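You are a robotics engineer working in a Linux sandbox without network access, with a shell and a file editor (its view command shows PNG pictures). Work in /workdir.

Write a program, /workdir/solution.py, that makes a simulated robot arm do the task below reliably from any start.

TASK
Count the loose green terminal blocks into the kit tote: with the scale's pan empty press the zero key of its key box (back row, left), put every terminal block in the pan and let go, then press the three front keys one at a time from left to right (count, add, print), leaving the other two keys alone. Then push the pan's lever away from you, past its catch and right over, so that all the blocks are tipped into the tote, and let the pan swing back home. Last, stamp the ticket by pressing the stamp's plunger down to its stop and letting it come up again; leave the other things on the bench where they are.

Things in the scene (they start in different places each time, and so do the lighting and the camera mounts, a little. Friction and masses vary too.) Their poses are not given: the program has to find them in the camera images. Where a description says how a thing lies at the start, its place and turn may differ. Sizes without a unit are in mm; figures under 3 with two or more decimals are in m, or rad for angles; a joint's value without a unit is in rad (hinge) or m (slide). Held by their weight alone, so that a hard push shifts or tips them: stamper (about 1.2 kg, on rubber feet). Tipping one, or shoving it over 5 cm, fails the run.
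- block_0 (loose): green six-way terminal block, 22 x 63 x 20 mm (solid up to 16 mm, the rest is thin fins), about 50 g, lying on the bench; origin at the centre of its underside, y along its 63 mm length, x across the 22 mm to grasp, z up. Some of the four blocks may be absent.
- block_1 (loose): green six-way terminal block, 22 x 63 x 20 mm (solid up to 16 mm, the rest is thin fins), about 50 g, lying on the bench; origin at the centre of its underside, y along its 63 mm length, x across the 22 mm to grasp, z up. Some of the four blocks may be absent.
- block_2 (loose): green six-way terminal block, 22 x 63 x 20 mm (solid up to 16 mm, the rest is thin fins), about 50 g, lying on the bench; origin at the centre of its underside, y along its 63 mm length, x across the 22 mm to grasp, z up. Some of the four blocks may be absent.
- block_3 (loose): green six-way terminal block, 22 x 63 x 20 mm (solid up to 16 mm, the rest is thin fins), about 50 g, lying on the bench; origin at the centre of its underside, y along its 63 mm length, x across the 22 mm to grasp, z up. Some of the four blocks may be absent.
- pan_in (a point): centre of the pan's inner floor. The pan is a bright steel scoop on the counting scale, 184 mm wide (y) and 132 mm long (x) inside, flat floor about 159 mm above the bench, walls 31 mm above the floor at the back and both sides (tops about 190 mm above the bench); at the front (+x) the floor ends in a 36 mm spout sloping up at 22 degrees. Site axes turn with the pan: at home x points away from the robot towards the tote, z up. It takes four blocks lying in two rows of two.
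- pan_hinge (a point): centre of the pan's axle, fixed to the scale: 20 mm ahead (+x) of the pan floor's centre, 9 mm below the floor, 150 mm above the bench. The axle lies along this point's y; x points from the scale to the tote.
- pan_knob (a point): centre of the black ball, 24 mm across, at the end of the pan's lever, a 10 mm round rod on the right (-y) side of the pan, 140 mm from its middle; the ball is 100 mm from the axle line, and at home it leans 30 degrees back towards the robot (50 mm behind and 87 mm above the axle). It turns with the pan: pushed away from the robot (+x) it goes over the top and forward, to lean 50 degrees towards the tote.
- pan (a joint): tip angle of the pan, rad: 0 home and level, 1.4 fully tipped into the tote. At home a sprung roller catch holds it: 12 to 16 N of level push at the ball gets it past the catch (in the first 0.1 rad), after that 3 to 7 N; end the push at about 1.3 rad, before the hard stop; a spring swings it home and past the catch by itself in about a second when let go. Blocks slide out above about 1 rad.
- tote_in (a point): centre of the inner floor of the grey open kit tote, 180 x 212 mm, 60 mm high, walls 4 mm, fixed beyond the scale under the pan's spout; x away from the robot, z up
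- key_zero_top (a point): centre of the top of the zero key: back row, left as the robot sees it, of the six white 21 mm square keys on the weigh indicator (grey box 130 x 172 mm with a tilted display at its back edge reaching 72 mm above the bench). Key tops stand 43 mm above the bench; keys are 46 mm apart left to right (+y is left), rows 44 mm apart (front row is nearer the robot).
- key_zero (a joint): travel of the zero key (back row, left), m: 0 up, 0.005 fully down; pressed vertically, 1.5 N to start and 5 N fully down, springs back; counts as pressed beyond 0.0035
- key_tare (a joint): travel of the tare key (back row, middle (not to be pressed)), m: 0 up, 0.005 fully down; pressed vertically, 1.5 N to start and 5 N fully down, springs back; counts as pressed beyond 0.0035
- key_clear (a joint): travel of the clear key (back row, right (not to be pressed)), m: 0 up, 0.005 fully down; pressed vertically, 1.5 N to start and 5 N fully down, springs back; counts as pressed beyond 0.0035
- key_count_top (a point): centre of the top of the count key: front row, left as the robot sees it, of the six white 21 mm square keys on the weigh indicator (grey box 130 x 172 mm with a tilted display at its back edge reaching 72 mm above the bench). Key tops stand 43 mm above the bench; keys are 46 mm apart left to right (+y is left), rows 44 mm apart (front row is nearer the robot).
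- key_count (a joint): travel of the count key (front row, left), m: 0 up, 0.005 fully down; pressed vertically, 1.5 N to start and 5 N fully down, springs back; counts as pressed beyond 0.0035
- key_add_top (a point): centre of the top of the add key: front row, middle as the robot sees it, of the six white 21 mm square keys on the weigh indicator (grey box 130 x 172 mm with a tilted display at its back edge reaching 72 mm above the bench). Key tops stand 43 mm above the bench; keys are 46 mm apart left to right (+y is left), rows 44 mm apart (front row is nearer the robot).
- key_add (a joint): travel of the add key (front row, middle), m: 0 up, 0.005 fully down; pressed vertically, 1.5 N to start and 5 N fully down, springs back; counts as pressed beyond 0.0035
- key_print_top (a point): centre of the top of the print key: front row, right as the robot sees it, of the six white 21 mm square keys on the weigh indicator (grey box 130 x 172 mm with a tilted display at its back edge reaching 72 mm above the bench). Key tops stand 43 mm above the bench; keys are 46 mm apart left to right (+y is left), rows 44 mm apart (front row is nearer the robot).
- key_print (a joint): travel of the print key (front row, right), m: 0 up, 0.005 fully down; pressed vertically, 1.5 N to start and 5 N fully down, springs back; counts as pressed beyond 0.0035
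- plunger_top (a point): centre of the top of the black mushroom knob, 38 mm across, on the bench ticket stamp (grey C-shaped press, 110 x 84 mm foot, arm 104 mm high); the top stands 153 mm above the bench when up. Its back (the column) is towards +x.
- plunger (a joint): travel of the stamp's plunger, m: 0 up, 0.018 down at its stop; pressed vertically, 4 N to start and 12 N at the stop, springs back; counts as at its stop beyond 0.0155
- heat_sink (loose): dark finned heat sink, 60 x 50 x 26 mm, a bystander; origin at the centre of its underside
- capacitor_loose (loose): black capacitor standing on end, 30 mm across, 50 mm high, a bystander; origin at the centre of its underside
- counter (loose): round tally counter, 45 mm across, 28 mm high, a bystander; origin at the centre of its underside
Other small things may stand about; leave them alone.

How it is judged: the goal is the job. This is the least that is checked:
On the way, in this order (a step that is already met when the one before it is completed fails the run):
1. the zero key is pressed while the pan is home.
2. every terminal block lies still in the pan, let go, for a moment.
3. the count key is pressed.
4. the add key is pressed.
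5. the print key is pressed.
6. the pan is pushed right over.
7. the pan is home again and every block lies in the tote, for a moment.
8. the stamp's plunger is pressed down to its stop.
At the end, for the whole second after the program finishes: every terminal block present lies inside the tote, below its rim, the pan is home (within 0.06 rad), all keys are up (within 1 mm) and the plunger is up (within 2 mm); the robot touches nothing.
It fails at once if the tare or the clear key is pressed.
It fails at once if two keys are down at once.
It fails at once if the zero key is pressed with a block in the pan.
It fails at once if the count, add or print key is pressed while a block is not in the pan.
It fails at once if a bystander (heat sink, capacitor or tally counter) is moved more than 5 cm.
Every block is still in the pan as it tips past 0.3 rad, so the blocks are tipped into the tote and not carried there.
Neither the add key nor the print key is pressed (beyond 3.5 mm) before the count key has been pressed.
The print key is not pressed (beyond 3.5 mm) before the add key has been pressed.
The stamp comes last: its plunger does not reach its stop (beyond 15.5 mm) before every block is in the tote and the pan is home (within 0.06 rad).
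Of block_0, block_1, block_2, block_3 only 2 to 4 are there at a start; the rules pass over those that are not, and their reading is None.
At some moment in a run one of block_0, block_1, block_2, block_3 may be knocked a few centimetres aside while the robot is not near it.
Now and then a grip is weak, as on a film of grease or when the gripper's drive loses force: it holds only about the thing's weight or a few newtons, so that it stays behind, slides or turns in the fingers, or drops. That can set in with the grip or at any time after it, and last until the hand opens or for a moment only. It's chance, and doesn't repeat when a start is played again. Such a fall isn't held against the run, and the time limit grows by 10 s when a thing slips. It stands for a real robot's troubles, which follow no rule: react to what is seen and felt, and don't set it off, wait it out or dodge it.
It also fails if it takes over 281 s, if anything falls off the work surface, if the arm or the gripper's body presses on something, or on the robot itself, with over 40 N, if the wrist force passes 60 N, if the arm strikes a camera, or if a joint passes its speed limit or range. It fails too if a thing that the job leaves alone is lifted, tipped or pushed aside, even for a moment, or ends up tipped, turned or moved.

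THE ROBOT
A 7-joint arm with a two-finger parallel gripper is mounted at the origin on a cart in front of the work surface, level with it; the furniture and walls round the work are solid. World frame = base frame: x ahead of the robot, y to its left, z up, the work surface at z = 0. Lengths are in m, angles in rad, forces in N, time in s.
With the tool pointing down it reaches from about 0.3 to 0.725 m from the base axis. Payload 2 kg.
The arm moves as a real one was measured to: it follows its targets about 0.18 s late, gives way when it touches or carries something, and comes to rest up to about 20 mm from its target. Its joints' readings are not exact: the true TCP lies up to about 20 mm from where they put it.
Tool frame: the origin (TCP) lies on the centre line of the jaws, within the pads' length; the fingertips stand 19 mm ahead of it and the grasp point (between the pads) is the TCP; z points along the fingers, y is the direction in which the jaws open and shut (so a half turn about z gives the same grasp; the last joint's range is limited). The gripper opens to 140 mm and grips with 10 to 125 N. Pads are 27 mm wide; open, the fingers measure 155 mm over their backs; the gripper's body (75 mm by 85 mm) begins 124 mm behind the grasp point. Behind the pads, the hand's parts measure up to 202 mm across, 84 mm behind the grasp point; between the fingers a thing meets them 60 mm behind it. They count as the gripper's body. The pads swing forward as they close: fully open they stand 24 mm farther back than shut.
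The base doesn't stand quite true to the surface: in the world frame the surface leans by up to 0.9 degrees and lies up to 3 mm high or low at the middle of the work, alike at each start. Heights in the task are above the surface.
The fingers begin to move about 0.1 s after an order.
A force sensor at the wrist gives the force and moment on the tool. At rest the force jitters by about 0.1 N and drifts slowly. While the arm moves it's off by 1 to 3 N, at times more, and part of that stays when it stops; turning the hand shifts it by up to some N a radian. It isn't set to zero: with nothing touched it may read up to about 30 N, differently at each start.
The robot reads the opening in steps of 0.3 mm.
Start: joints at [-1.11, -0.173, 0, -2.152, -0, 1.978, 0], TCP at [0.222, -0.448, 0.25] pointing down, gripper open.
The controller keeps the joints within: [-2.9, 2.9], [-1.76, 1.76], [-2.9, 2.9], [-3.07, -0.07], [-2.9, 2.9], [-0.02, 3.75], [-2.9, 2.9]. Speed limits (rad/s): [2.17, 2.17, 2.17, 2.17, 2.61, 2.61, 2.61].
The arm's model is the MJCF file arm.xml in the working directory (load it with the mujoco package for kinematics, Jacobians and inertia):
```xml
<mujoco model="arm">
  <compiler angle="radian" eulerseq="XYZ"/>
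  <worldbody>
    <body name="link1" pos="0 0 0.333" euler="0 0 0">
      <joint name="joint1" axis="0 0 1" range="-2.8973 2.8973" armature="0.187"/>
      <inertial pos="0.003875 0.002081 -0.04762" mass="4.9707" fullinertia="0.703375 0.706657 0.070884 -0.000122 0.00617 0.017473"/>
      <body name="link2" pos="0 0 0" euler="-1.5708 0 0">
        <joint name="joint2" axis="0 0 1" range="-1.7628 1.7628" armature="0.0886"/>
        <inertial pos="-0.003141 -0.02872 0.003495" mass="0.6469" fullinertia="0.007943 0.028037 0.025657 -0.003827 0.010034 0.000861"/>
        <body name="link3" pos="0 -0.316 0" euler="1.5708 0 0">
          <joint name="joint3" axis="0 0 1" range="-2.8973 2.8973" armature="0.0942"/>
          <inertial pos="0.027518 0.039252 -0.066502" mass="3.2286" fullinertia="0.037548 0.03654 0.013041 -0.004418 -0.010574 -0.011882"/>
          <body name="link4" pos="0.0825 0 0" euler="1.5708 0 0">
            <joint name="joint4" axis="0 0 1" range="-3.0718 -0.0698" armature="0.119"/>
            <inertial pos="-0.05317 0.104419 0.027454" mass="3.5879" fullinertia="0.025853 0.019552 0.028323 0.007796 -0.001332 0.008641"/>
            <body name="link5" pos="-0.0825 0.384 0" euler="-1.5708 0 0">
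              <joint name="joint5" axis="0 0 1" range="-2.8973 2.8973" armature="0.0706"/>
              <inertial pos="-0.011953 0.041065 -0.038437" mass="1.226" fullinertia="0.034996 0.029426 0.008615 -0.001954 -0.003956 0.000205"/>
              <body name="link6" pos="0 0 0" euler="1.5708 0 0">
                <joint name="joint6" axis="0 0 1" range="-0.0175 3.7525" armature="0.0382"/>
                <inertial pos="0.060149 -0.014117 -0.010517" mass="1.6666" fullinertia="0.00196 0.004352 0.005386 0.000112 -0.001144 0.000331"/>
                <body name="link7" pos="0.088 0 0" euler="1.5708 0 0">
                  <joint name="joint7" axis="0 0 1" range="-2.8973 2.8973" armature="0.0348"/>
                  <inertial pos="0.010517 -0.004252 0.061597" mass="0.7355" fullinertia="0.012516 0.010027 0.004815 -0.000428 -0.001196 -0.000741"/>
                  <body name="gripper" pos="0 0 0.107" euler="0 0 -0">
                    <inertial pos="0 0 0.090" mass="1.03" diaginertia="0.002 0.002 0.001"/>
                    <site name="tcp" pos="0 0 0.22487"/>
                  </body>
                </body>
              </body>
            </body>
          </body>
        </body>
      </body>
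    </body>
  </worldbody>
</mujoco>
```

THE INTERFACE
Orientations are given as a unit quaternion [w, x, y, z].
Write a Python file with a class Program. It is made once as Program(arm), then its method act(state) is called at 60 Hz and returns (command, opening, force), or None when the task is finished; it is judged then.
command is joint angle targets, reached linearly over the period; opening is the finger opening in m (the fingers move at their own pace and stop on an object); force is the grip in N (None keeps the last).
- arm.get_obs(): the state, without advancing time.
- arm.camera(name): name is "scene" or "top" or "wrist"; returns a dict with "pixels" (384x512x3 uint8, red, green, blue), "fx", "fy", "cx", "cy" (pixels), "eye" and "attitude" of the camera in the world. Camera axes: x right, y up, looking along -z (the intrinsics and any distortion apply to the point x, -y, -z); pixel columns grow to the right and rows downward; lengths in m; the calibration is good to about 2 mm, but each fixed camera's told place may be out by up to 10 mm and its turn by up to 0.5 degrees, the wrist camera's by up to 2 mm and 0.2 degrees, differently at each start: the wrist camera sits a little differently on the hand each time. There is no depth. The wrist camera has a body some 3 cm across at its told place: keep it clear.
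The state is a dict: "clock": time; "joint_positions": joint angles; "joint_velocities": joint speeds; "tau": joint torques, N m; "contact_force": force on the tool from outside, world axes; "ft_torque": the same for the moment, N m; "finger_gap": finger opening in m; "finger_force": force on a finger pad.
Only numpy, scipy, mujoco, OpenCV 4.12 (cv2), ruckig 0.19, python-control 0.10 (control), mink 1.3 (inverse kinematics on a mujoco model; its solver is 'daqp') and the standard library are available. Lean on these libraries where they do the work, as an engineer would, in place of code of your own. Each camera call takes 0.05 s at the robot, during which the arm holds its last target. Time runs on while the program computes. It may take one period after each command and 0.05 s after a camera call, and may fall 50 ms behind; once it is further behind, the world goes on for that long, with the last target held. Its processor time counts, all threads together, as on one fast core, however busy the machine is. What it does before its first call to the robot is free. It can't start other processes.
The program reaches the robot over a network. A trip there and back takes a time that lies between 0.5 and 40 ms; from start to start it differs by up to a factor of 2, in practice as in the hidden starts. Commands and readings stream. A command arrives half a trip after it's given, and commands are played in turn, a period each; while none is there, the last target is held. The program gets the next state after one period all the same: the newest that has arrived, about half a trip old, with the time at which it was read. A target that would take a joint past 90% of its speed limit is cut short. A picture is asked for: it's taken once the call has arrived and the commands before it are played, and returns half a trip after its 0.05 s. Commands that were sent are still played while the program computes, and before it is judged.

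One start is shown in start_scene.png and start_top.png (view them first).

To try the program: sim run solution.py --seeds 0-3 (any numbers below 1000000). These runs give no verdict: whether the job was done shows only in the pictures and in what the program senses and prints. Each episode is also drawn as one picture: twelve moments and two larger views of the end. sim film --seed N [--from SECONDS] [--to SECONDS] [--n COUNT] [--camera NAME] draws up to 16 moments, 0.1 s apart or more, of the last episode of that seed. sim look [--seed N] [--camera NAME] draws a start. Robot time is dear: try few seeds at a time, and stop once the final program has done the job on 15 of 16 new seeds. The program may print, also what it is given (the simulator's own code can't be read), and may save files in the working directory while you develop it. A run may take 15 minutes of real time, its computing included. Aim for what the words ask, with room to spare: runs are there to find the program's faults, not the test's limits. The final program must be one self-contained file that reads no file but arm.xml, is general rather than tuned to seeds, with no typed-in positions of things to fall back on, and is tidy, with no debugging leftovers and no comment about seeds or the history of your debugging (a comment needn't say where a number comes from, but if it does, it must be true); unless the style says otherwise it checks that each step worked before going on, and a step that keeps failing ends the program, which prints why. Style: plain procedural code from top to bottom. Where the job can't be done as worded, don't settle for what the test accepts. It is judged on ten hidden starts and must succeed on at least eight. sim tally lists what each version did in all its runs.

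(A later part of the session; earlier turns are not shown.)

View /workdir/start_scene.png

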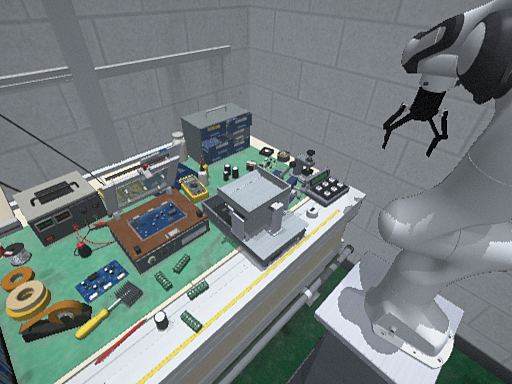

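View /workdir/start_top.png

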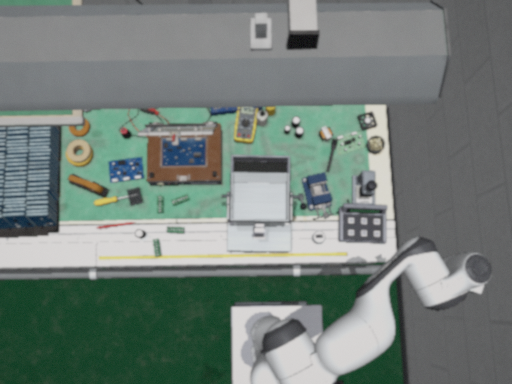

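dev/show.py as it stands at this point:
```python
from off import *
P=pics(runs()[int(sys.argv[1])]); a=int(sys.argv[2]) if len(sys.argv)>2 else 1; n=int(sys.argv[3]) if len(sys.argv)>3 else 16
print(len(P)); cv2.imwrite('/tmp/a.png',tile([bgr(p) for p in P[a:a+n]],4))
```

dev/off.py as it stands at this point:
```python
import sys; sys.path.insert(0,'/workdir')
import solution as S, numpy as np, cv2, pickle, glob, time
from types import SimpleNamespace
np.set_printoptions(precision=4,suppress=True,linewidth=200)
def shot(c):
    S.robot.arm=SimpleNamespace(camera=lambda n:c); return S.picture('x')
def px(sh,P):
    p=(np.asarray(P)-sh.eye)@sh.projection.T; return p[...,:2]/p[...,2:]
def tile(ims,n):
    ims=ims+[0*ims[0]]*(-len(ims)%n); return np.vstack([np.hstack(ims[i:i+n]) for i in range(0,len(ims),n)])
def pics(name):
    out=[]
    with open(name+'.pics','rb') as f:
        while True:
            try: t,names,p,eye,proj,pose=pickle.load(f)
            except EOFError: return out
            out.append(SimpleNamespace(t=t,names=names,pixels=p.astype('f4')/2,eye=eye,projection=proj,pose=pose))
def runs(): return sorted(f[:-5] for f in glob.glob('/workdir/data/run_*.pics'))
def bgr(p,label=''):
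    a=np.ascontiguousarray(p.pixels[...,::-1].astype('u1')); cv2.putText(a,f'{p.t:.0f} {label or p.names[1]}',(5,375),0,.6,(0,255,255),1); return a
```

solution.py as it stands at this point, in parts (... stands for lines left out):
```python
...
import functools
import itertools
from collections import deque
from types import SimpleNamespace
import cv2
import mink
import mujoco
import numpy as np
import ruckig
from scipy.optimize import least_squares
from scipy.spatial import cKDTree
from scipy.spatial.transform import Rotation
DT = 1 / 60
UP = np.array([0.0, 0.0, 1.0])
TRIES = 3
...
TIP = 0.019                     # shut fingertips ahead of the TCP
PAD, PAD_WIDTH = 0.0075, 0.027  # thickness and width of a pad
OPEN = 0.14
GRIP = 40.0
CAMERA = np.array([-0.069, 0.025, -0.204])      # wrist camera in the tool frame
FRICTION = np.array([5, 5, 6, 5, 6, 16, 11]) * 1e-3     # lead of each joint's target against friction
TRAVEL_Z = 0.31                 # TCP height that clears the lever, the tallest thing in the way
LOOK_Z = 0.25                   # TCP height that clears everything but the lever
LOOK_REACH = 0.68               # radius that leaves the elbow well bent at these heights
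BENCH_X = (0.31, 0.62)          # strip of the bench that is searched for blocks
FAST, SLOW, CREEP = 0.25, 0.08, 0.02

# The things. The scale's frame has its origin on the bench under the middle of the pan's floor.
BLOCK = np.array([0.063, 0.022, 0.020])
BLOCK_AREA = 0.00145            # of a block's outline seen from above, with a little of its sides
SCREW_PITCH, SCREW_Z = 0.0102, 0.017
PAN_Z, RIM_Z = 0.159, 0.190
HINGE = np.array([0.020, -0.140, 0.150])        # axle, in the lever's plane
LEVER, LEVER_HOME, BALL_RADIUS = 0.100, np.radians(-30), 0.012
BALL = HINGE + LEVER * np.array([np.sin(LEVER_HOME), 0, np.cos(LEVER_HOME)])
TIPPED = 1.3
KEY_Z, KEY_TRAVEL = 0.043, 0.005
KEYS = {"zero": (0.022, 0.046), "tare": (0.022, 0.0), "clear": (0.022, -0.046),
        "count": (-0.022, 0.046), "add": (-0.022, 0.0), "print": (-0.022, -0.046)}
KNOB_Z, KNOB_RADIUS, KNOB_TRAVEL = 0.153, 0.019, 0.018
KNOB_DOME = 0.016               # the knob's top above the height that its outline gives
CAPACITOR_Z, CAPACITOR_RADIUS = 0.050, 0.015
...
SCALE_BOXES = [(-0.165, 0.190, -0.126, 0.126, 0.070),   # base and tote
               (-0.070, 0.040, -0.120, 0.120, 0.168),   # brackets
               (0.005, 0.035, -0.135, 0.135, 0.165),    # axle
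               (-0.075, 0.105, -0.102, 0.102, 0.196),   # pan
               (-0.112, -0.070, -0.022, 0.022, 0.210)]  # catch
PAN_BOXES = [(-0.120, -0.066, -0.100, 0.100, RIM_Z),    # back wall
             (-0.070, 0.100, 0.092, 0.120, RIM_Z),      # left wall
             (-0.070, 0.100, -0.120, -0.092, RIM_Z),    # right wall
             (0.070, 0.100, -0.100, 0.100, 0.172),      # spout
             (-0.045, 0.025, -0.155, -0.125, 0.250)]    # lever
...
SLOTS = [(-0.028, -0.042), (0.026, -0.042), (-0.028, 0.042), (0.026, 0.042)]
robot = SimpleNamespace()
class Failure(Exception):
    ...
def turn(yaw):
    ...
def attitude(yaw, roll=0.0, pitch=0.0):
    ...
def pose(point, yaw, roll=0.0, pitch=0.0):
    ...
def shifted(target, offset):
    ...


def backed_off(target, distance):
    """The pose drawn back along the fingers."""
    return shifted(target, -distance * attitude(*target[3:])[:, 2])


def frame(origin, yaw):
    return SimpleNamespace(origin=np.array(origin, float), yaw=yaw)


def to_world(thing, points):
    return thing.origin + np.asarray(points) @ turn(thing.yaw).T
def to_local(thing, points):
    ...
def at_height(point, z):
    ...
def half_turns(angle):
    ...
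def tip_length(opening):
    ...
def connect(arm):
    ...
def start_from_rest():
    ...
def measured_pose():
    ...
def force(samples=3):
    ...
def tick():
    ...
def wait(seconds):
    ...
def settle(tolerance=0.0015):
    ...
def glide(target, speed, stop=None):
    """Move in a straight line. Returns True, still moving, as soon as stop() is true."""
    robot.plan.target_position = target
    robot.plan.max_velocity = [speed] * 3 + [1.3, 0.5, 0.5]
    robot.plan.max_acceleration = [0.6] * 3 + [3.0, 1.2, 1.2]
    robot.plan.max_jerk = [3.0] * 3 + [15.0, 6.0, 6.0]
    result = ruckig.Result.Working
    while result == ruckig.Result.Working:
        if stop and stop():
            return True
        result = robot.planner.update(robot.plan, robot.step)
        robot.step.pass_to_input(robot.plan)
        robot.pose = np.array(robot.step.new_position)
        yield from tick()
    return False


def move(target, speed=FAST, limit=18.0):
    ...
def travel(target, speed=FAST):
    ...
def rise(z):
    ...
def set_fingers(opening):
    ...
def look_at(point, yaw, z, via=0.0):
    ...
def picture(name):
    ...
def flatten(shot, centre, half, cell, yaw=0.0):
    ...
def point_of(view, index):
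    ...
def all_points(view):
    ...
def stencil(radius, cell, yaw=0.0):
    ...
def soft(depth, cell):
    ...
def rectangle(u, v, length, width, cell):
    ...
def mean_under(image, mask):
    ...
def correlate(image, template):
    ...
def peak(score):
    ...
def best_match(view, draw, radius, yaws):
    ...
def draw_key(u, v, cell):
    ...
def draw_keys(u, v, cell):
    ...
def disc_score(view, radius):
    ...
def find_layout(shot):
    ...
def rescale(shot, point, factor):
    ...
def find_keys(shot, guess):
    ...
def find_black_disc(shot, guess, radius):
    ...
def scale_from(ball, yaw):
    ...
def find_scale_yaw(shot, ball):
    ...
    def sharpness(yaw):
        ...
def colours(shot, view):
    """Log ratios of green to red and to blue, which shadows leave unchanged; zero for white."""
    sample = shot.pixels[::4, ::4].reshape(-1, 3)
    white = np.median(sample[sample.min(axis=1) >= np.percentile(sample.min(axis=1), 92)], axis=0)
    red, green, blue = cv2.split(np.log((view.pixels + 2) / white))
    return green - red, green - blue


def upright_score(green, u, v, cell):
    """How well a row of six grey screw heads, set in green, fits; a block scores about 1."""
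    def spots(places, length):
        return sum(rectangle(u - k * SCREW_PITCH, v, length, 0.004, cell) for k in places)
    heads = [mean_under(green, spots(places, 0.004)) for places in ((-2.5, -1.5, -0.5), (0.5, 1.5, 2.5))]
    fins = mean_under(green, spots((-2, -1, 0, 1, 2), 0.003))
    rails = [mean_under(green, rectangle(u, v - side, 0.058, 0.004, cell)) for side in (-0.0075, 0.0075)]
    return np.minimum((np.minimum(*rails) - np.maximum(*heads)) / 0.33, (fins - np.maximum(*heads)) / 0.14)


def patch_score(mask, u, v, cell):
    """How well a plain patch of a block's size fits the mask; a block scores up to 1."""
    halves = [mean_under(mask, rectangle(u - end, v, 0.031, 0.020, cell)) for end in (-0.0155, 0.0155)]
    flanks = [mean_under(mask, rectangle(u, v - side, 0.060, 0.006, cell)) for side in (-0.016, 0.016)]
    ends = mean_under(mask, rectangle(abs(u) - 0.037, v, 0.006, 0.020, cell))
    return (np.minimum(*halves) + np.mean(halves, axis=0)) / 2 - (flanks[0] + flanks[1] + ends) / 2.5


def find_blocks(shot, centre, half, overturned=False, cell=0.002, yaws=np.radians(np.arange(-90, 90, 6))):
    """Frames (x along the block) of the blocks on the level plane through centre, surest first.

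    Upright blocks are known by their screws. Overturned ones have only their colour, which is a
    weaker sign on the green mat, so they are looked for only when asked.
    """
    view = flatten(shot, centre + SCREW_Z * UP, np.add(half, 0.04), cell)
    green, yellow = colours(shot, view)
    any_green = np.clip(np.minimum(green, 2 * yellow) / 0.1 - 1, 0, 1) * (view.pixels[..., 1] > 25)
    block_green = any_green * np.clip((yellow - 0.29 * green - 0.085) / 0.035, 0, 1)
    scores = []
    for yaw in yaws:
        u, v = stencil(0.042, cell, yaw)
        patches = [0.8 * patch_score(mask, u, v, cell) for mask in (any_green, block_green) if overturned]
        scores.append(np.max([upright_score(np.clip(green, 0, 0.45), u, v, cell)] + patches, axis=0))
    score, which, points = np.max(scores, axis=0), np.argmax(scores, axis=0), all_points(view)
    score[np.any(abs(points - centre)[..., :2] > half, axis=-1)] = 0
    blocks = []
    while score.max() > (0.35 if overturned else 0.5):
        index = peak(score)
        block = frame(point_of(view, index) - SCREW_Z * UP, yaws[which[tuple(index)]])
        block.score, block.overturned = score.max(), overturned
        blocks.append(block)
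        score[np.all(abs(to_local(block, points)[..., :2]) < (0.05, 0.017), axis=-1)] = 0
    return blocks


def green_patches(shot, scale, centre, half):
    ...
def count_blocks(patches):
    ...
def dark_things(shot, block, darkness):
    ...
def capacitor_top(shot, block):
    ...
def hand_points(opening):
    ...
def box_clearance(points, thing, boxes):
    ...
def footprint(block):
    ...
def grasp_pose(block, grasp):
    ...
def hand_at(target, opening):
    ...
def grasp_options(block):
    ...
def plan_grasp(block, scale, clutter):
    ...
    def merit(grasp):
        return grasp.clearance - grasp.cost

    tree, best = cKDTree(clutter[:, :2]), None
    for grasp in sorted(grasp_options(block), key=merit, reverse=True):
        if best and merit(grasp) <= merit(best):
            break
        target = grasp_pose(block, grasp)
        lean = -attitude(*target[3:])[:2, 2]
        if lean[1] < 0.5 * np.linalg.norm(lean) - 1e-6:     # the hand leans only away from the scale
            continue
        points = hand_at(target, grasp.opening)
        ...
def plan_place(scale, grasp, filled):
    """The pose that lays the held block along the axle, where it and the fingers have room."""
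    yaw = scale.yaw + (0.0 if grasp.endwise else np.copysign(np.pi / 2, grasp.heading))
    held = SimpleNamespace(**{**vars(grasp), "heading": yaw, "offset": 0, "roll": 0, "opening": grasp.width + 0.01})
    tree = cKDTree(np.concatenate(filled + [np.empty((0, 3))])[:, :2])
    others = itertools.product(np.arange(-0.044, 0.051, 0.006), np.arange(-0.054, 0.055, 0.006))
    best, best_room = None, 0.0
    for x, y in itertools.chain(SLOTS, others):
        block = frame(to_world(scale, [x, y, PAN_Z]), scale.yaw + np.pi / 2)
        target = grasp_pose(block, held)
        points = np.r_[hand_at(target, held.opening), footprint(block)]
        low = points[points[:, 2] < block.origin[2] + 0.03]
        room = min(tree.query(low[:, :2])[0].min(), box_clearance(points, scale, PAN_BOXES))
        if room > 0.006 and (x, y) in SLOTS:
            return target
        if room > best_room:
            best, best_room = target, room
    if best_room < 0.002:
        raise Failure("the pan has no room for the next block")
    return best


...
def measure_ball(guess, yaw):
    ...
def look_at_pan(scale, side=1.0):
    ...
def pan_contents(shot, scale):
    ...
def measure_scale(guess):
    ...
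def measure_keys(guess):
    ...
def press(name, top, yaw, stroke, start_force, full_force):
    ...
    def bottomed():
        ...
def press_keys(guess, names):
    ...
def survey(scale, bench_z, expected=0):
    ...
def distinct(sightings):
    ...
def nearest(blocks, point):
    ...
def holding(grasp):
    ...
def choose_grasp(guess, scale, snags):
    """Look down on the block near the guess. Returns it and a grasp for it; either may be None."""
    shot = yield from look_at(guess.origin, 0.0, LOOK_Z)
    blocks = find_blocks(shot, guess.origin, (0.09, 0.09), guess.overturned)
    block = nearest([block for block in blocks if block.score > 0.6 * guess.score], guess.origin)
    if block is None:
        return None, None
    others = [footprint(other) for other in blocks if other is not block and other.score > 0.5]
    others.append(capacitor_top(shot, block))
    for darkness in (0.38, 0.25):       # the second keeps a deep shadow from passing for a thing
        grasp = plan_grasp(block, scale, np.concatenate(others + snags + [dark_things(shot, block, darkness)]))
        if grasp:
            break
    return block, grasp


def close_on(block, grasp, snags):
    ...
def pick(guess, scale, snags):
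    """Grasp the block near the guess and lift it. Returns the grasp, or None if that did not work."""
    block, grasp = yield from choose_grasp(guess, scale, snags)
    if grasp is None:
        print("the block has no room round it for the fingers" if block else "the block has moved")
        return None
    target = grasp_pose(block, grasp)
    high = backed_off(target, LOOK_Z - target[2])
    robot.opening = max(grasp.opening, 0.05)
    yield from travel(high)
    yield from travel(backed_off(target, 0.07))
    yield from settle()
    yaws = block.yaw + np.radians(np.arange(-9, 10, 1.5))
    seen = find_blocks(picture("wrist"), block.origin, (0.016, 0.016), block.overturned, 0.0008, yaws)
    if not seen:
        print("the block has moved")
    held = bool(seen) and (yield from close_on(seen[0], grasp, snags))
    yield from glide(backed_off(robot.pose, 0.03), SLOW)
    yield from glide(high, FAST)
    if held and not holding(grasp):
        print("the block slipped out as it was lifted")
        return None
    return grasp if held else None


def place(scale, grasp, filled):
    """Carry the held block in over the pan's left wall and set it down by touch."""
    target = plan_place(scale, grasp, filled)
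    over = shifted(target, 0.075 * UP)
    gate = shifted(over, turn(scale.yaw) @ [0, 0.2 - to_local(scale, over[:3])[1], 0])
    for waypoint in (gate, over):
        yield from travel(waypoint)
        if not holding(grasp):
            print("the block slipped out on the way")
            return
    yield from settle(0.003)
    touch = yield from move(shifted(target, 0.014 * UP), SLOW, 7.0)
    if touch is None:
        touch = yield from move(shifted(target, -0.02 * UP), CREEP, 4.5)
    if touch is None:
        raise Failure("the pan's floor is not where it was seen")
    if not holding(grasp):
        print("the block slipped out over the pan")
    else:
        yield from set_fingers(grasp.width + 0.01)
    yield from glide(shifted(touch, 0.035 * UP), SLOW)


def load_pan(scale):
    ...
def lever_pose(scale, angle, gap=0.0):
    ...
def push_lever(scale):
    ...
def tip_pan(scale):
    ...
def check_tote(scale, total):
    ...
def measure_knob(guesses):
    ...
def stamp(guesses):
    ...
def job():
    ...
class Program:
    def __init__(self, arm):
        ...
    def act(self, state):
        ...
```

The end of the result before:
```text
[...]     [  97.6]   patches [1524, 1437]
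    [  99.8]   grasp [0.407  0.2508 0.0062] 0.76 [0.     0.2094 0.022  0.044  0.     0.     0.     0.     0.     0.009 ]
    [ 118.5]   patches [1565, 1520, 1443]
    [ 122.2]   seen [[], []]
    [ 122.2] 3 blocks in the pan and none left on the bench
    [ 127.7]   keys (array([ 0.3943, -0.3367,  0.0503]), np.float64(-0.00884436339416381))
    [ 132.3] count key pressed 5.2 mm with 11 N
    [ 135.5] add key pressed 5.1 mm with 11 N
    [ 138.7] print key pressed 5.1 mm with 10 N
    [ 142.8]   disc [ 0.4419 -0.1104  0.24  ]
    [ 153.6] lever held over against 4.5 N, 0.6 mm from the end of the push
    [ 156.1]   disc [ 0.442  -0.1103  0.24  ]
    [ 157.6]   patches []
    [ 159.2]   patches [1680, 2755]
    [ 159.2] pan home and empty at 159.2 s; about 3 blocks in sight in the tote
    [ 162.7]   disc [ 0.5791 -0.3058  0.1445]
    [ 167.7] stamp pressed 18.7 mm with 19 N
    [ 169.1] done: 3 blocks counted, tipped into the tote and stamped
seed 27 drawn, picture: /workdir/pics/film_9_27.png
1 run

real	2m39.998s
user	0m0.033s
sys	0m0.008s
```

```bash
cd /workdir && python dev/show.py -2 4 20; python - <<'E'
import sys; sys.path.insert(0,'dev')
from off import *
L=np.load(runs()[-2]+'.npy'); print(L[-130::15,:17])
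E
```

View /tmp/a.png

View /workdir/pics/film_8_9.png

```text
22
[[ 94.0917   0.59     0.222    0.25    -0.       0.      -0.       0.5895   0.2221   0.2511   0.0014  -0.0011  -0.0031  -3.8145  -1.6532  -5.2488   0.14  ]
 [ 94.9      0.5901   0.2239   0.2494   0.0127  -0.0058   0.0102   0.5887   0.2227   0.2498   0.0063  -0.0016   0.0001  -3.2358  -2.1062  -4.1772   0.1197]
 [ 95.15     0.5906   0.2373   0.2452   0.1029  -0.0472   0.0825   0.5827   0.2302   0.2465   0.0655  -0.0272   0.0509  -4.3775  -1.7853  -5.3338   0.0574]
 [ 95.4      0.5916   0.2598   0.2381   0.2545  -0.1167   0.2042   0.5855   0.247    0.2427   0.1825  -0.0842   0.1476  -2.5979  -1.2647  -3.9252   0.05  ]
 [ 95.65     0.5926   0.2826   0.2309   0.4078  -0.1869   0.3271   0.5692   0.2599   0.2114   0.3304  -0.1574   0.3342  -3.153   -2.1294  -2.2192   0.05  ]
 [ 95.9      0.5932   0.2972   0.2263   0.5064  -0.2321   0.4062   0.5725   0.2718   0.1779   0.4093  -0.1943   0.4143  -2.1284  -0.9547  -6.3588   0.05  ]
 [ 96.15     0.5933   0.2998   0.2254   0.5236  -0.24     0.42     0.5346   0.2631   0.1961   0.5281  -0.2143   0.5553  -4.3703  -2.2164  -1.0909   0.05  ]
 [ 96.4      0.5911   0.2964   0.2177   0.5236  -0.24     0.42     0.5298   0.2777   0.158    0.6033  -0.2725   0.5683  -5.6942   1.1256 -11.1956   0.05  ]
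 [ 96.65     0.58     0.2786   0.1774   0.5236  -0.24     0.42     0.56     0.2672   0.1949   0.5524  -0.2676   0.4479  -2.5131  -1.2892  -2.8814   0.05  ]]
```

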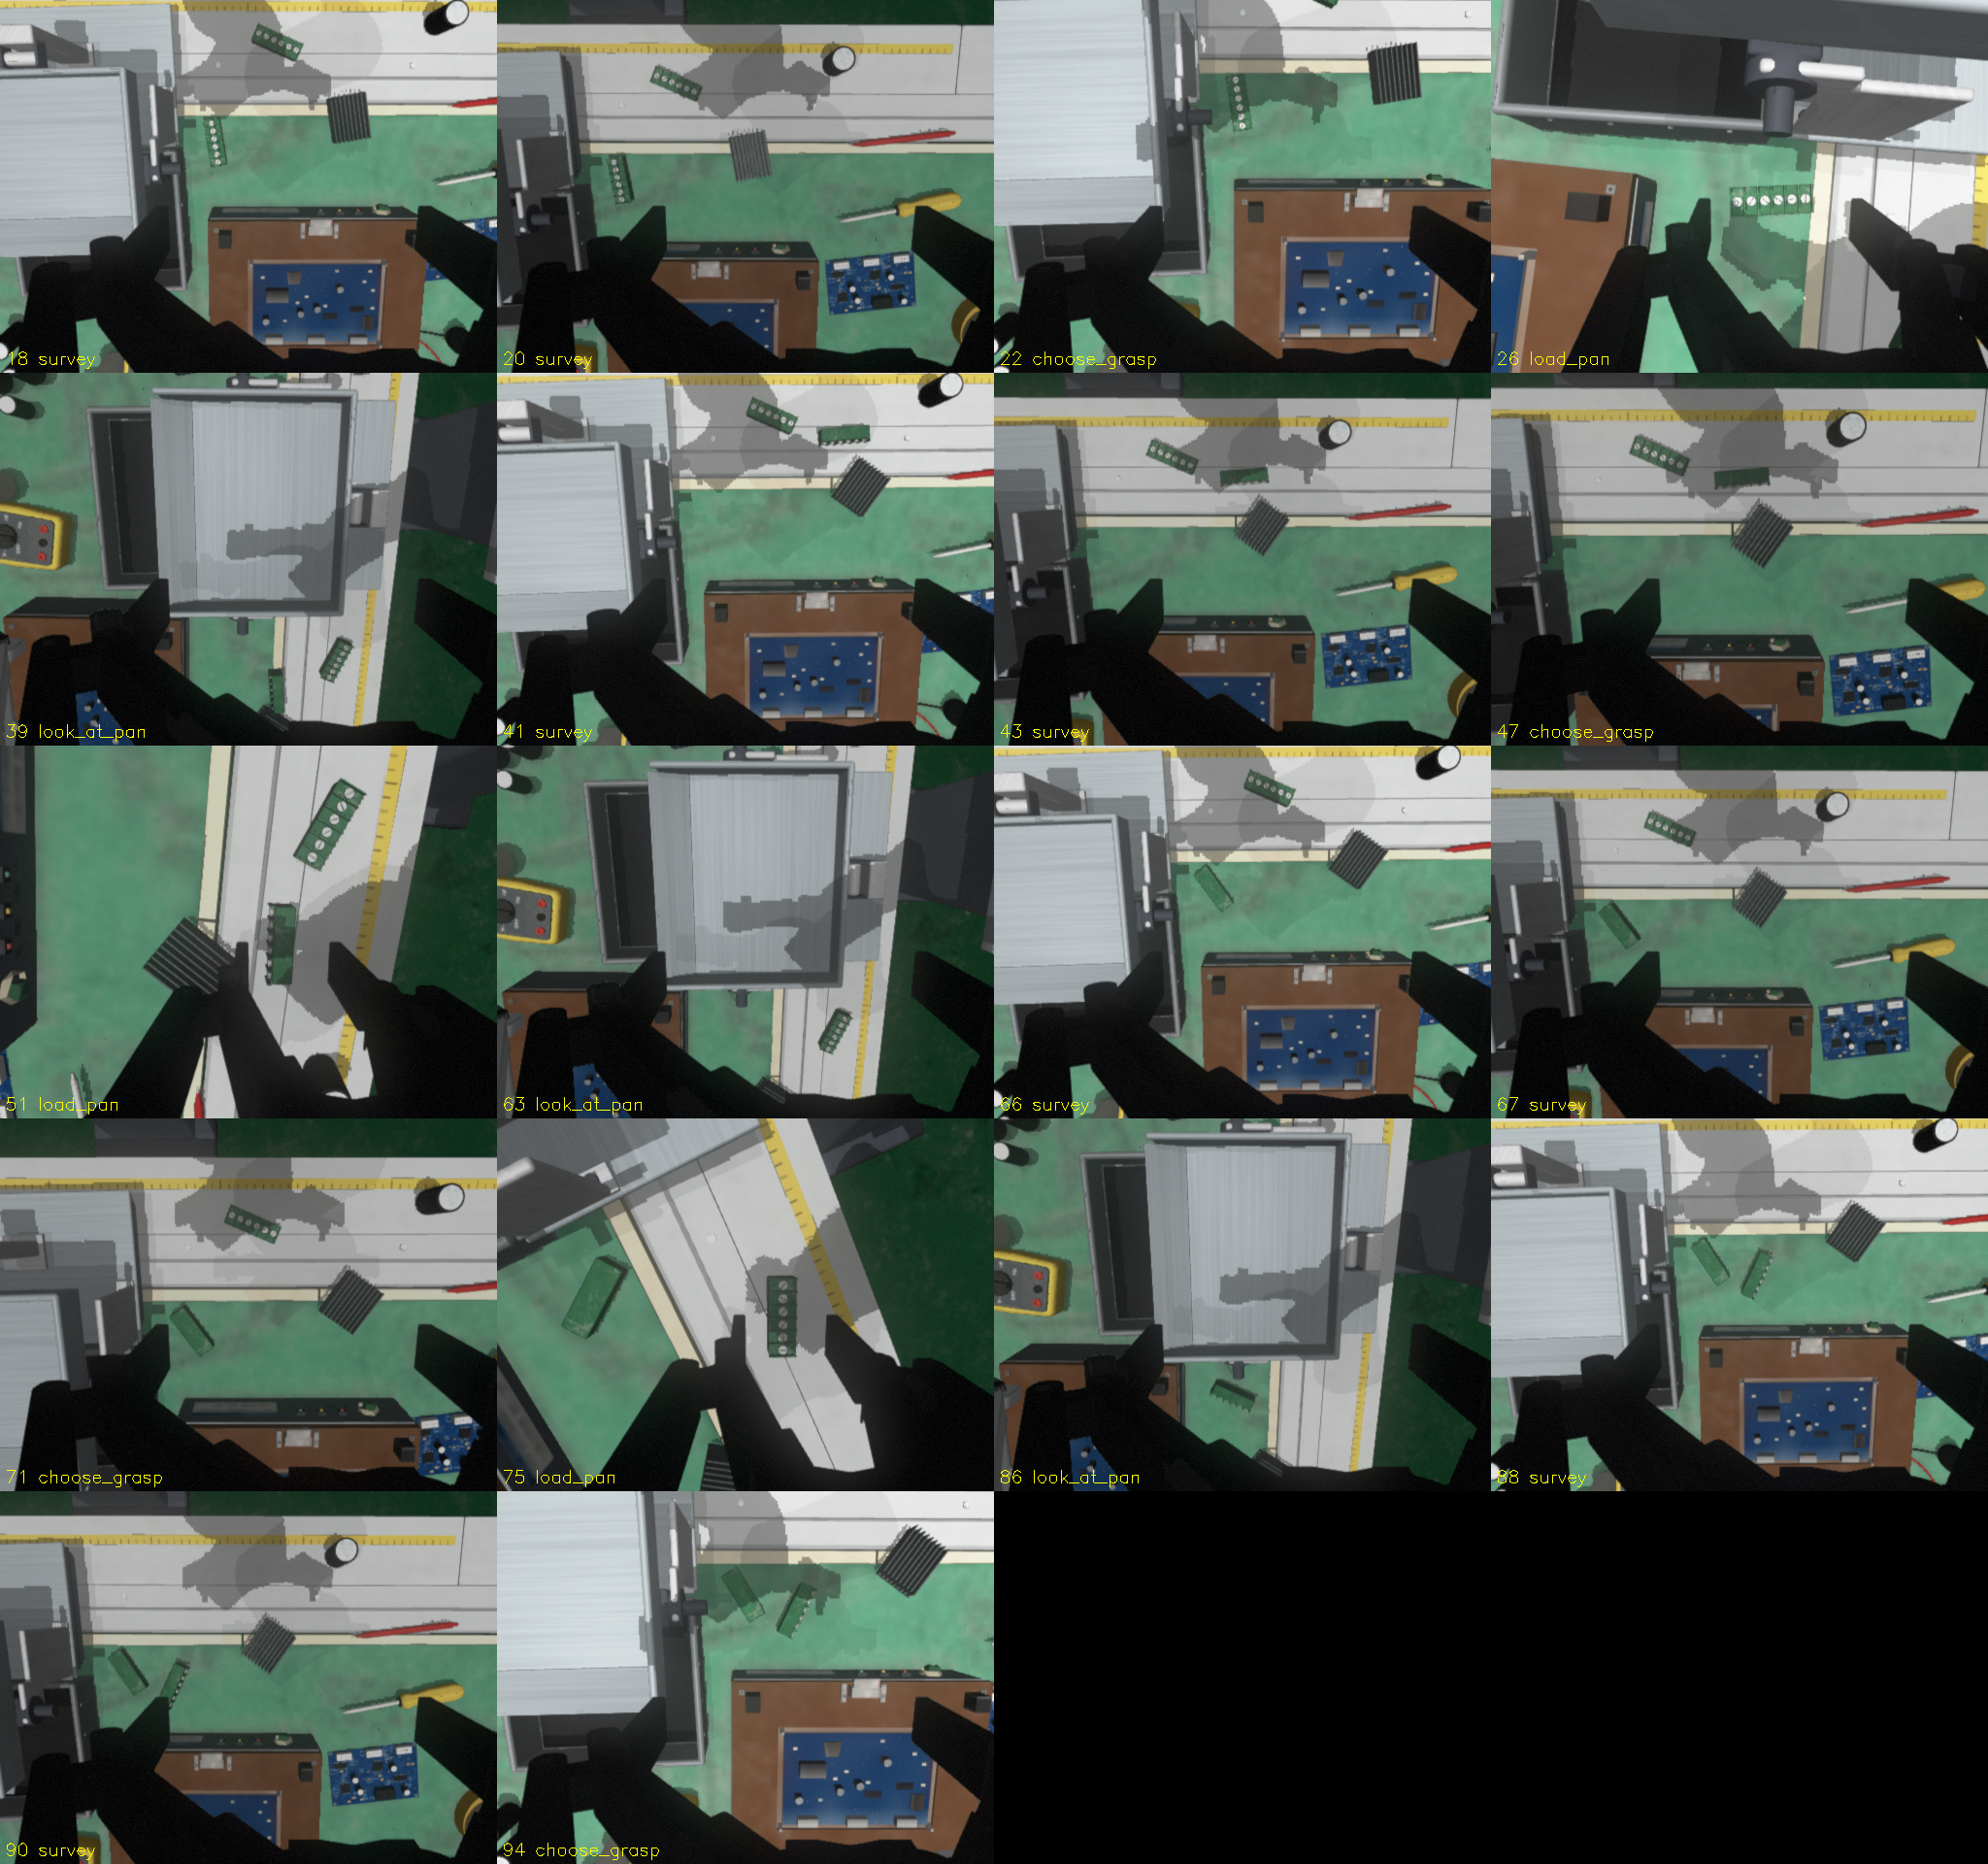

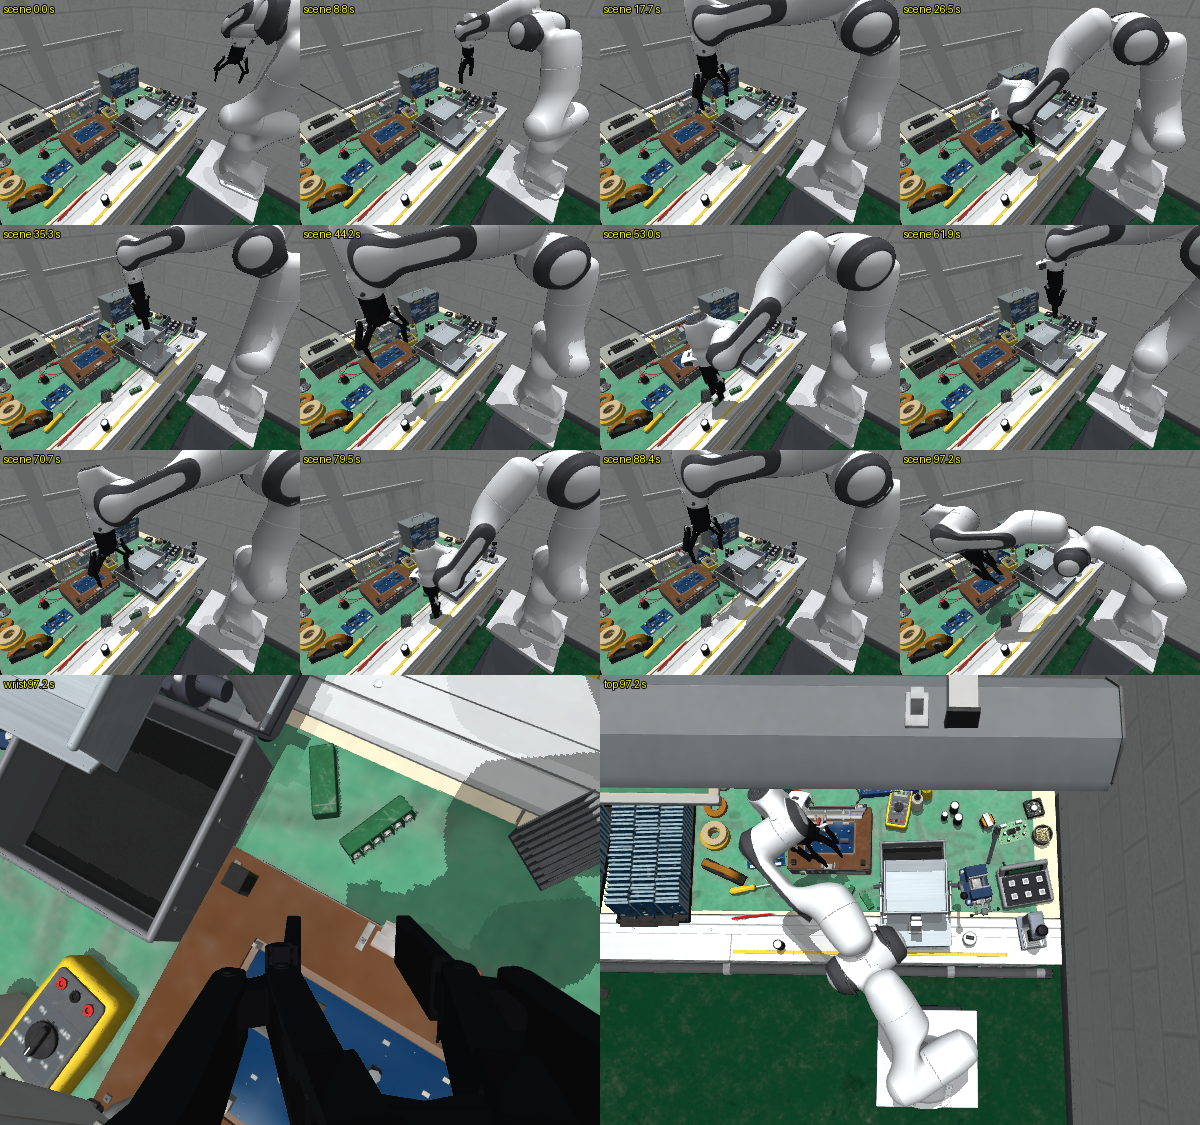

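```bash
cd /workdir && python - <<'E'
s=open('solution.py').read()
def rep(a,b):
    global s
    assert s.count(a)==1,(a,s.count(a)); s=s.replace(a,b)
rep('''def frame(origin''','''def raised(target):
    """The pose drawn back along the fingers until it is clear of the scale."""
    return backed_off(target, LOOK_Z - target[2])


def stretch(target):
    """The distance from shoulder to wrist at the pose; the elbow is straight at 0.72."""
    fingers = attitude(*target[3:])[:, 2]
    wrist = target[:3] - 0.332 * fingers - 0.333 * UP
    return np.hypot(wrist @ fingers, np.linalg.norm(np.cross(wrist, fingers)) - 0.088)


def frame(origin''')
rep("high = backed_off(target, LOOK_Z - target[2])","high = raised(target)")
rep('''    robot.plan.target_position = target
''','''    if stretch(target) > 0.705:
        raise Failure(f"{target[:3].round(3)} is out of reach")
    robot.plan.target_position = target
''')
rep('''        if lean[1] < 0.5 * np.linalg.norm(lean) - 1e-6:     # the hand leans only away from the scale
            continue
''','''        towards_scale = lean[1] < 0.5 * np.linalg.norm(lean) - 1e-6
        if towards_scale or stretch(raised(target)) > 0.68:
            continue
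''')
rep("nearest([block for block in blocks if block.score > 0.6 * guess.score], guess.origin)","nearest(blocks, guess.origin)")
rep("other.score > 0.5]","other.score > 0.45]")
open('solution.py','w').write(s)
E
cat > dev/sweep.py <<'E'
from off import *
from multiprocessing import Pool
def trial(seed):
    rng=np.random.default_rng(seed);S.connect(None)
    sc=S.frame([rng.uniform(.45,.53),rng.uniform(.02,.045),.005],rng.uniform(-.07,.07))
    while True:
        b=S.frame([rng.uniform(.34,.585),sc.origin[1]+(rng.uniform(.13,.19) if seed%3 else rng.uniform(.13,.46)),.008],rng.uniform(-1.57,1.57))
        if S.to_local(sc,S.footprint(b))[:,1].min()>.122: break
    g=S.plan_grasp(b,sc,np.empty((0,3)));gap=S.to_local(sc,S.footprint(b))[:,1].min()-.122
    if g is None: return [seed,0,gap,*b.origin[:2],b.yaw]+[0]*7
    q0=np.array([0.5,-0.173,0,-2.152,0,1.978,0.3]);S.robot.state=dict(joint_positions=q0,joint_velocities=q0*0);S.start_from_rest()
    t=S.grasp_pose(b,g);filled=[S.footprint(S.frame(S.to_world(sc,[x,y,S.PAN_Z]),sc.yaw+np.pi/2)) for x,y in S.SLOTS[:seed%4]]
    p=S.plan_place(sc,g,filled);over=S.shifted(p,.075*S.UP);gate=S.shifted(over,S.turn(sc.yaw)@[0,.2-S.to_local(sc,over[:3])[1],0])
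    look=b.origin-S.attitude(0)@S.CAMERA;look[2]=.25;look[:2]*=min(1,.68/np.hypot(*look[:2]))
    side=np.copysign(1,p[3]);pl=S.to_world(sc,[.015+.005*side,-.025*side,0])-S.attitude(sc.yaw+side*np.pi/2)@S.CAMERA;pl[2]=.31
    Q=[];err=0;cl=1;st=0
    for k,w in enumerate((S.pose(look,0),S.raised(t),t,S.raised(t),gate,over,p,np.r_[p[:2],.31,p[3:]],S.pose(pl,sc.yaw+side*np.pi/2),S.pose(look,0))):
        for i,_ in enumerate(S.glide(w,.25)):
            S.robot.state['joint_positions']=S.robot.trail[-1];Q.append(S.robot.trail[-1]);err=max(err,np.linalg.norm(S.measured_pose()[:3]-S.robot.pose[:3]))
            if i%4==0 and 0<k<6: cl=min(cl,S.box_clearance(S.hand_at(S.robot.pose,g.opening),sc,S.SCALE_BOXES))
        st=max(st,S.stretch(w))
    Q=np.array(Q);rg=S.robot.model.jnt_range
    slot=min(np.linalg.norm(S.to_local(sc,p[:3])[:2]-x) for x in S.SLOTS)
    return [seed,1,gap,*b.origin[:2],b.yaw,(abs(np.diff(Q,axis=0))*60/[2.17,2.17,2.17,2.17,2.61,2.61,2.61]).max(),min((Q-rg[:,0]).min(),(rg[:,1]-Q).min()),err*1e3,cl*1e3,st,Q[:,5].max(),slot*1e3]
if __name__=='__main__':
    with Pool(4) as p: R=np.array(p.map(trial,range(240)),float)
    np.set_printoptions(precision=3)
    print('no grasp',R[R[:,1]==0][:,:6]);G=R[R[:,1]==1];print(len(G),'speed margin err clear stretch q6 slot\n',G[:,6:].min(0),G[:,6:].max(0))
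    print(G[np.argsort(-G[:,6])[:5]]);print(G[np.argsort(G[:,9])[:5]]);print(G[np.argsort(G[:,7])[:3]])
E
time python dev/sweep.py
```

```bash
cd /workdir && cat > dev/t_u.py <<'E'
from off import *
from multiprocessing import Pool
def variant(cap,a,b):
    def f(green,u,v,cell):
        green=np.minimum(green,cap)
        def spots(places,length): return sum(S.rectangle(u-k*S.SCREW_PITCH,v,length,.004,cell) for k in places)
        heads=np.maximum(*[S.mean_under(green,spots(p,.004)) for p in ((-2.5,-1.5,-.5),(.5,1.5,2.5))])
        fins=S.mean_under(green,spots((-2,-1,0,1,2),.003))
        rails=np.minimum(*[S.mean_under(green,S.rectangle(u,v-s,.058,.004,cell)) for s in (-.0075,.0075)])
        return 2.5*np.minimum((rails-heads)/a,(fins-heads)/b)
    return f
shots=[p for r in runs() for p in pics(r)[:22] if p.names[1] in('survey','pick','choose_grasp')]
def one(a):
    S.upright_score=variant(*a[1]);return [b.score/2.5 for b in S.find_blocks(shots[a[0]],np.array([.465,.35,.008]),(.155,.21))]
if __name__=='__main__':
  with Pool(4) as p:
    for v in ((.45,.33,.14),(.25,.2,.11),(.25,.2,.15),(.2,.17,.11)):
        sc=np.sort(np.concatenate(p.map(one,[(i,v) for i in range(len(shots))])));print(v,np.round(sc[sc<.48][-6:],2),np.round(sc[sc>=.48][:12],2),(sc>=.48).sum())
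E
python dev/t_u.py
```

```text
multiprocessing.pool.RemoteTraceback: 
"""
Traceback (most recent call last):
  File "/workdir/dev/sweep.py", line 18, in trial
    for i,_ in enumerate(S.glide(w,.25)):
               ~~~~~~~~~^^^^^^^^^^^^^^^^
  File "/workdir/solution.py", line 217, in glide
    raise Failure(f"{target[:3].round(3)} is out of reach")
solution.Failure: [0.581 0.238 0.257] is out of reach
"""

The above exception was the direct cause of the following exception:

Traceback (most recent call last):
  File "/workdir/dev/sweep.py", line 26, in <module>
    with Pool(4) as p: R=np.array(p.map(trial,range(240)),float)
                                  ~~~~~^^^^^^^^^^^^^^^^^^
solution.Failure: [0.581 0.238 0.257] is out of reach

real	0m24.009s
user	1m25.309s
sys	0m0.218s
```

```text
(0.45, 0.33, 0.14) [0.27 0.27 0.31 0.32 0.32 0.35] [0.53 0.54 0.58 0.62 0.63 0.64 0.64 0.67 0.68 0.76 0.77 0.78] 62
(0.25, 0.2, 0.11) [0.33 0.33 0.34 0.35 0.41 0.44] [0.57 0.66 0.92 0.93 0.93 0.95 0.95 0.96 0.97 0.98 0.99 0.99] 60
(0.25, 0.2, 0.15) [0.33 0.33 0.34 0.38 0.41 0.44] [0.57 0.66 0.82 0.83 0.84 0.9  0.92 0.92 0.93 0.93 0.93 0.95] 60
(0.2, 0.17, 0.11) [0.31 0.34 0.34 0.34 0.35 0.42] [0.64 0.84 0.85 0.88 0.89 0.89 0.91 0.91 0.95 0.95 0.95 0.96] 59
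```

```bash
cd /workdir && python - <<'E'
s=open('solution.py').read()
def rep(a,b):
    global s
    assert s.count(a)==1,(a,s.count(a)); s=s.replace(a,b)
rep("    gate = shifted(over, turn(scale.yaw) @ [0, 0.2 - to_local(scale, over[:3])[1], 0])\n",
    "    gate = pose(over[:3] + turn(scale.yaw) @ [0, 0.2 - to_local(scale, over[:3])[1], 0], over[3])\n")
i=s.index("    heads = [mean_under(green, spots(places"); j=s.index("def patch_score")
s=s[:i]+'''    green = np.clip(green, 0, 0.25)     # as much as glare leaves of it
    heads = np.maximum(*(mean_under(green, spots(side * np.array([0.5, 1.5, 2.5]), 0.004)) for side in (-1, 1)))
    rails = np.minimum(*(mean_under(green, rectangle(u, v - side, 0.058, 0.004, cell)) for side in (-0.0075, 0.0075)))
    fins = mean_under(green, spots((-2, -1, 0, 1, 2), 0.003))
    score = np.minimum((rails - heads) / 0.2, (fins - heads) / 0.11)
    return score * (score > 0.6)


'''+s[j:]
rep("upright_score(np.clip(green, 0, 0.45), u, v, cell)","upright_score(green, u, v, cell)")
rep("while score.max() > (0.35 if overturned else 0.5):","while score.max() > 0.35:")
open('solution.py','w').write(s)
E
sed -i 's/gate=S.shifted(over,S.turn(sc.yaw)@\[0,.2-S.to_local(sc,over\[:3\])\[1\],0\])/gate=S.pose(over[:3]+S.turn(sc.yaw)@[0,.2-S.to_local(sc,over[:3])[1],0],over[3])/' dev/sweep.py; python dev/sweep.py
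cat > dev/t_u2.py <<'E'
from off import *
ims=[]
for r in runs():
  for p in pics(r)[:22]:
    if p.names[1] in('survey','pick','choose_grasp'):
        B=[b for b in S.find_blocks(p,np.array([.465,.35,.008]),(.155,.21)) if b.score<.9]
        a=bgr(p)
        for b in B:
            P=px(p,S.to_world(b,np.array([[1,1,0],[1,-1,0],[-1,-1,0],[-1,1,0]])*S.BLOCK/2+[0,0,.017])).round().astype(int);cv2.polylines(a,[P],True,(0,0,255));print(b.origin,b.score)
        if B: ims.append(a)
cv2.imwrite('/tmp/a.png',tile(ims,2))
E
python dev/t_u2.py
```

View /tmp/a.png

```text
no grasp []
240 speed margin err clear stretch q6 slot
 [0.375 0.302 0.    2.492 0.482 2.009 0.   ] [ 0.864  0.92   0.048 38.849  0.705  2.658 49.289]
[[ 94.      1.      0.001   0.351   0.189  -0.747   0.864   0.302   0.048   9.196   0.519   2.623  22.114]
 [ 56.      1.      0.008   0.518   0.183  -0.83    0.802   0.744   0.023  15.339   0.59    2.563  22.114]
 [115.      1.      0.001   0.493   0.19   -0.888   0.797   0.71    0.023  10.7     0.571   2.543  22.114]
 [ 80.      1.      0.011   0.486   0.186  -0.867   0.796   0.676   0.025  13.943   0.563   2.564  14.114]
 [ 43.      1.      0.016   0.546   0.186  -0.864   0.773   0.842   0.019   9.339   0.615   2.528  14.114]]
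[[173.      1.      0.005   0.46    0.183   0.42    0.506   0.711   0.017   2.492   0.589   2.47   18.228]
 [178.      1.      0.004   0.526   0.168   0.297   0.501   0.92    0.011   2.607   0.601   2.39   12.875]
 [ 17.      1.      0.      0.43    0.167  -0.359   0.63    0.554   0.032   3.147   0.562   2.46   22.114]
 [ 77.      1.      0.004   0.422   0.183  -0.345   0.524   0.638   0.012   3.314   0.568   2.396  18.83 ]
 [ 71.      1.      0.002   0.468   0.175   0.29    0.563   0.827   0.02    3.528   0.652   2.309  15.916]]
[[94.     1.     0.001  0.351  0.189 -0.747  0.864  0.302  0.048  9.196  0.519  2.623 22.114]
 [52.     1.     0.009  0.342  0.197  1.471  0.609  0.328  0.    15.265  0.515  2.645  0.   ]
 [89.     1.     0.012  0.345  0.202  1.26   0.604  0.344  0.     9.506  0.545  2.642  0.   ]]
[0.391 0.252 0.008] 0.65936923
```

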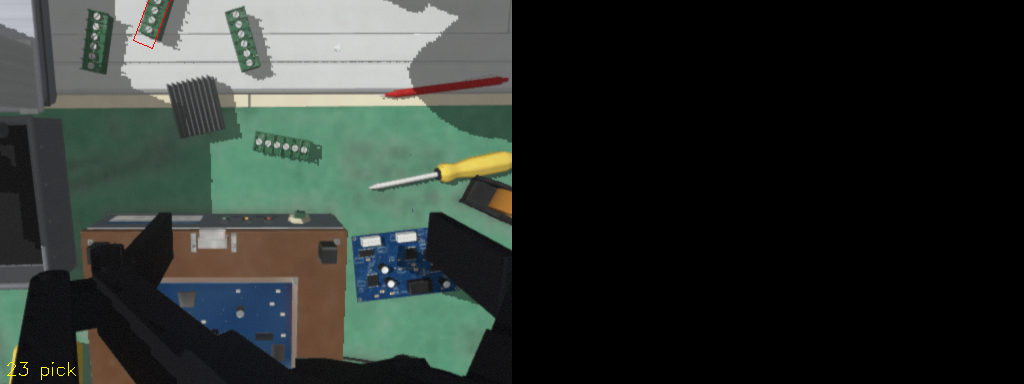

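```bash
cd /workdir && python - <<'E'
import sys; sys.path.insert(0,'dev')
from off import *
for r in runs()[1:]:
    L=np.load(r+'.npy');v=abs(np.diff(L[:,17:24],axis=0))/np.diff(L[:,0])[:,None]/[2.17,2.17,2.17,2.17,2.61,2.61,2.61];print(v.max(0),L[v.argmax(0),0].round(0))
s=open('solution.py').read()
def rep(a,b):
    global s
    assert s.count(a)==1,(a,s.count(a)); s=s.replace(a,b)
rep("""        target = grasp_pose(block, held)
""","""        target = grasp_pose(block, held)
        if stretch(shifted(target, CARRY * UP)) > 0.69:
            continue
""")
rep("over = shifted(target, 0.075 * UP)","over = shifted(target, CARRY * UP)")
rep("LOOK_REACH =","CARRY = 0.075                   # height of a carried block over the pan's floor\nLOOK_REACH =")
rep("[1.3, 0.5, 0.5]","[1.15, 0.5, 0.5]")
open('solution.py','w').write(s)
E
sed -i 's/^_drops, _until = .*/_drops, _until = [0.19, 0.16, 0.26], [0]/' dev/f_a.py; cat solution.py dev/rec_tail.py dev/f_a.py > dev/rec_a.py; sim run dev/rec_a.py --seeds 9
```

```text
[0.2605 0.6361 0.0319 0.7347 0.1105 0.2688 0.661 ] [  3. 146.  11. 146.  78. 146.  44.]
[0.2683 0.5304 0.0895 0.62   0.1481 0.4765 0.5999] [ 3. 96. 96. 95. 96. 96. 40.]
[0.2678 0.6329 0.0257 0.725  0.0807 0.2668 0.5991] [142. 155. 140. 155.  56. 155.  70.]
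seed 9: ran (173.55 s, 14.38 s of it while the program computed)
  peaks (forces smoothed over 0.04 s; joint_speed as a share of its limit): {'wrist_N': 15.29, 'joint_speed': 0.53}
  printed:
    data/run_1799226865849_728
    [   4.3]   disc [ 0.4805 -0.1076  0.2449]
    [   5.7]   yaw 1.25
    [   5.7]   patches []
    [   9.5]   keys (array([ 0.5486, -0.3389,  0.0539]), np.float64(0.1770107055012528))
    [  13.9] zero key pressed 5.1 mm with 10 N
    [  20.1]   seen [[1.08, 1.07], [1.12, 1.0]]
    [  20.1] 2 blocks on the bench
    [  22.3]   grasp [0.517  0.187  0.0083] 0.99 [1.     1.6755 0.063  0.085  0.     0.     0.     0.28   0.0031 0.009 ]
    [  34.9] INJECT drop at [0.4779 0.2188 0.2557]
    [  36.2] the block slipped out on the way
    [  39.3]   patches []
    [  43.2]   seen [[1.07], [0.99]]
    [  43.2]   seen [[1.07, 0.76, 0.37], [0.99, 0.73, 0.43]]
    [  48.1]   grasp [0.439  0.337  0.0104] 0.73 [1.    0.733 0.063 0.085 0.    0.    0.    0.    0.002 0.009]
    [  60.0] INJECT drop at [0.4804 0.1872 0.2581]
    [  61.0] the block slipped out on the way
    [  64.1]   patches []
    [  68.0]   seen [[1.06], [1.0]]
    [  68.0]   seen [[1.06, 0.73, 0.37], [1.0, 0.7, 0.43]]
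    [  72.8]   grasp [0.391  0.273  0.0093] 1.03 [0.     1.1519 0.022  0.044  0.     0.     0.     0.     0.     0.009 ]
    [  83.8] INJECT drop at [0.4154 0.2564 0.253 ]
    [  85.9] the block slipped out on the way
    [  88.1]   patches []
    [  92.0]   seen [[], [0.8]]
    [  92.0]   seen [[0.68, 0.59, 0.37], [0.8, 0.71, 0.42]]
    [  96.4]   grasp [0.497  0.175  0.0064] 0.63 [ 0.      1.4661  0.022   0.044  -0.004   0.016   0.      0.14    0.0017  0.0064]
    [ 115.4]   patches [1341]
    [ 117.8]   grasp [0.507  0.231  0.0064] 0.6 [ 0.      0.3142  0.022   0.044   0.      0.     -0.12    0.      0.0007  0.009 ]
    [ 136.5]   patches [1341, 999]
    [ 140.4]   seen [[], []]
    [ 140.4] 2 blocks in the pan and none left on the bench
    [ 146.2]   keys (array([ 0.5485, -0.3389,  0.054 ]), np.float64(0.1755581715401974))
    [ 150.9] count key pressed 4.8 mm with 10 N
    [ 154.2] add key pressed 5.1 mm with 10 N
    [ 157.6] print key pressed 4.6 mm with 10 N
    [ 161.5]   disc [ 0.4802 -0.1077  0.2451]
    [ 172.2] lever held over against 15.0 N, 4.2 mm from the end of the push
    [ 172.2] stopped: [ 0.594 -0.16   0.31 ] is out of reach
seed 9 drawn, picture: /workdir/pics/film_10_9.png
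1 run
```

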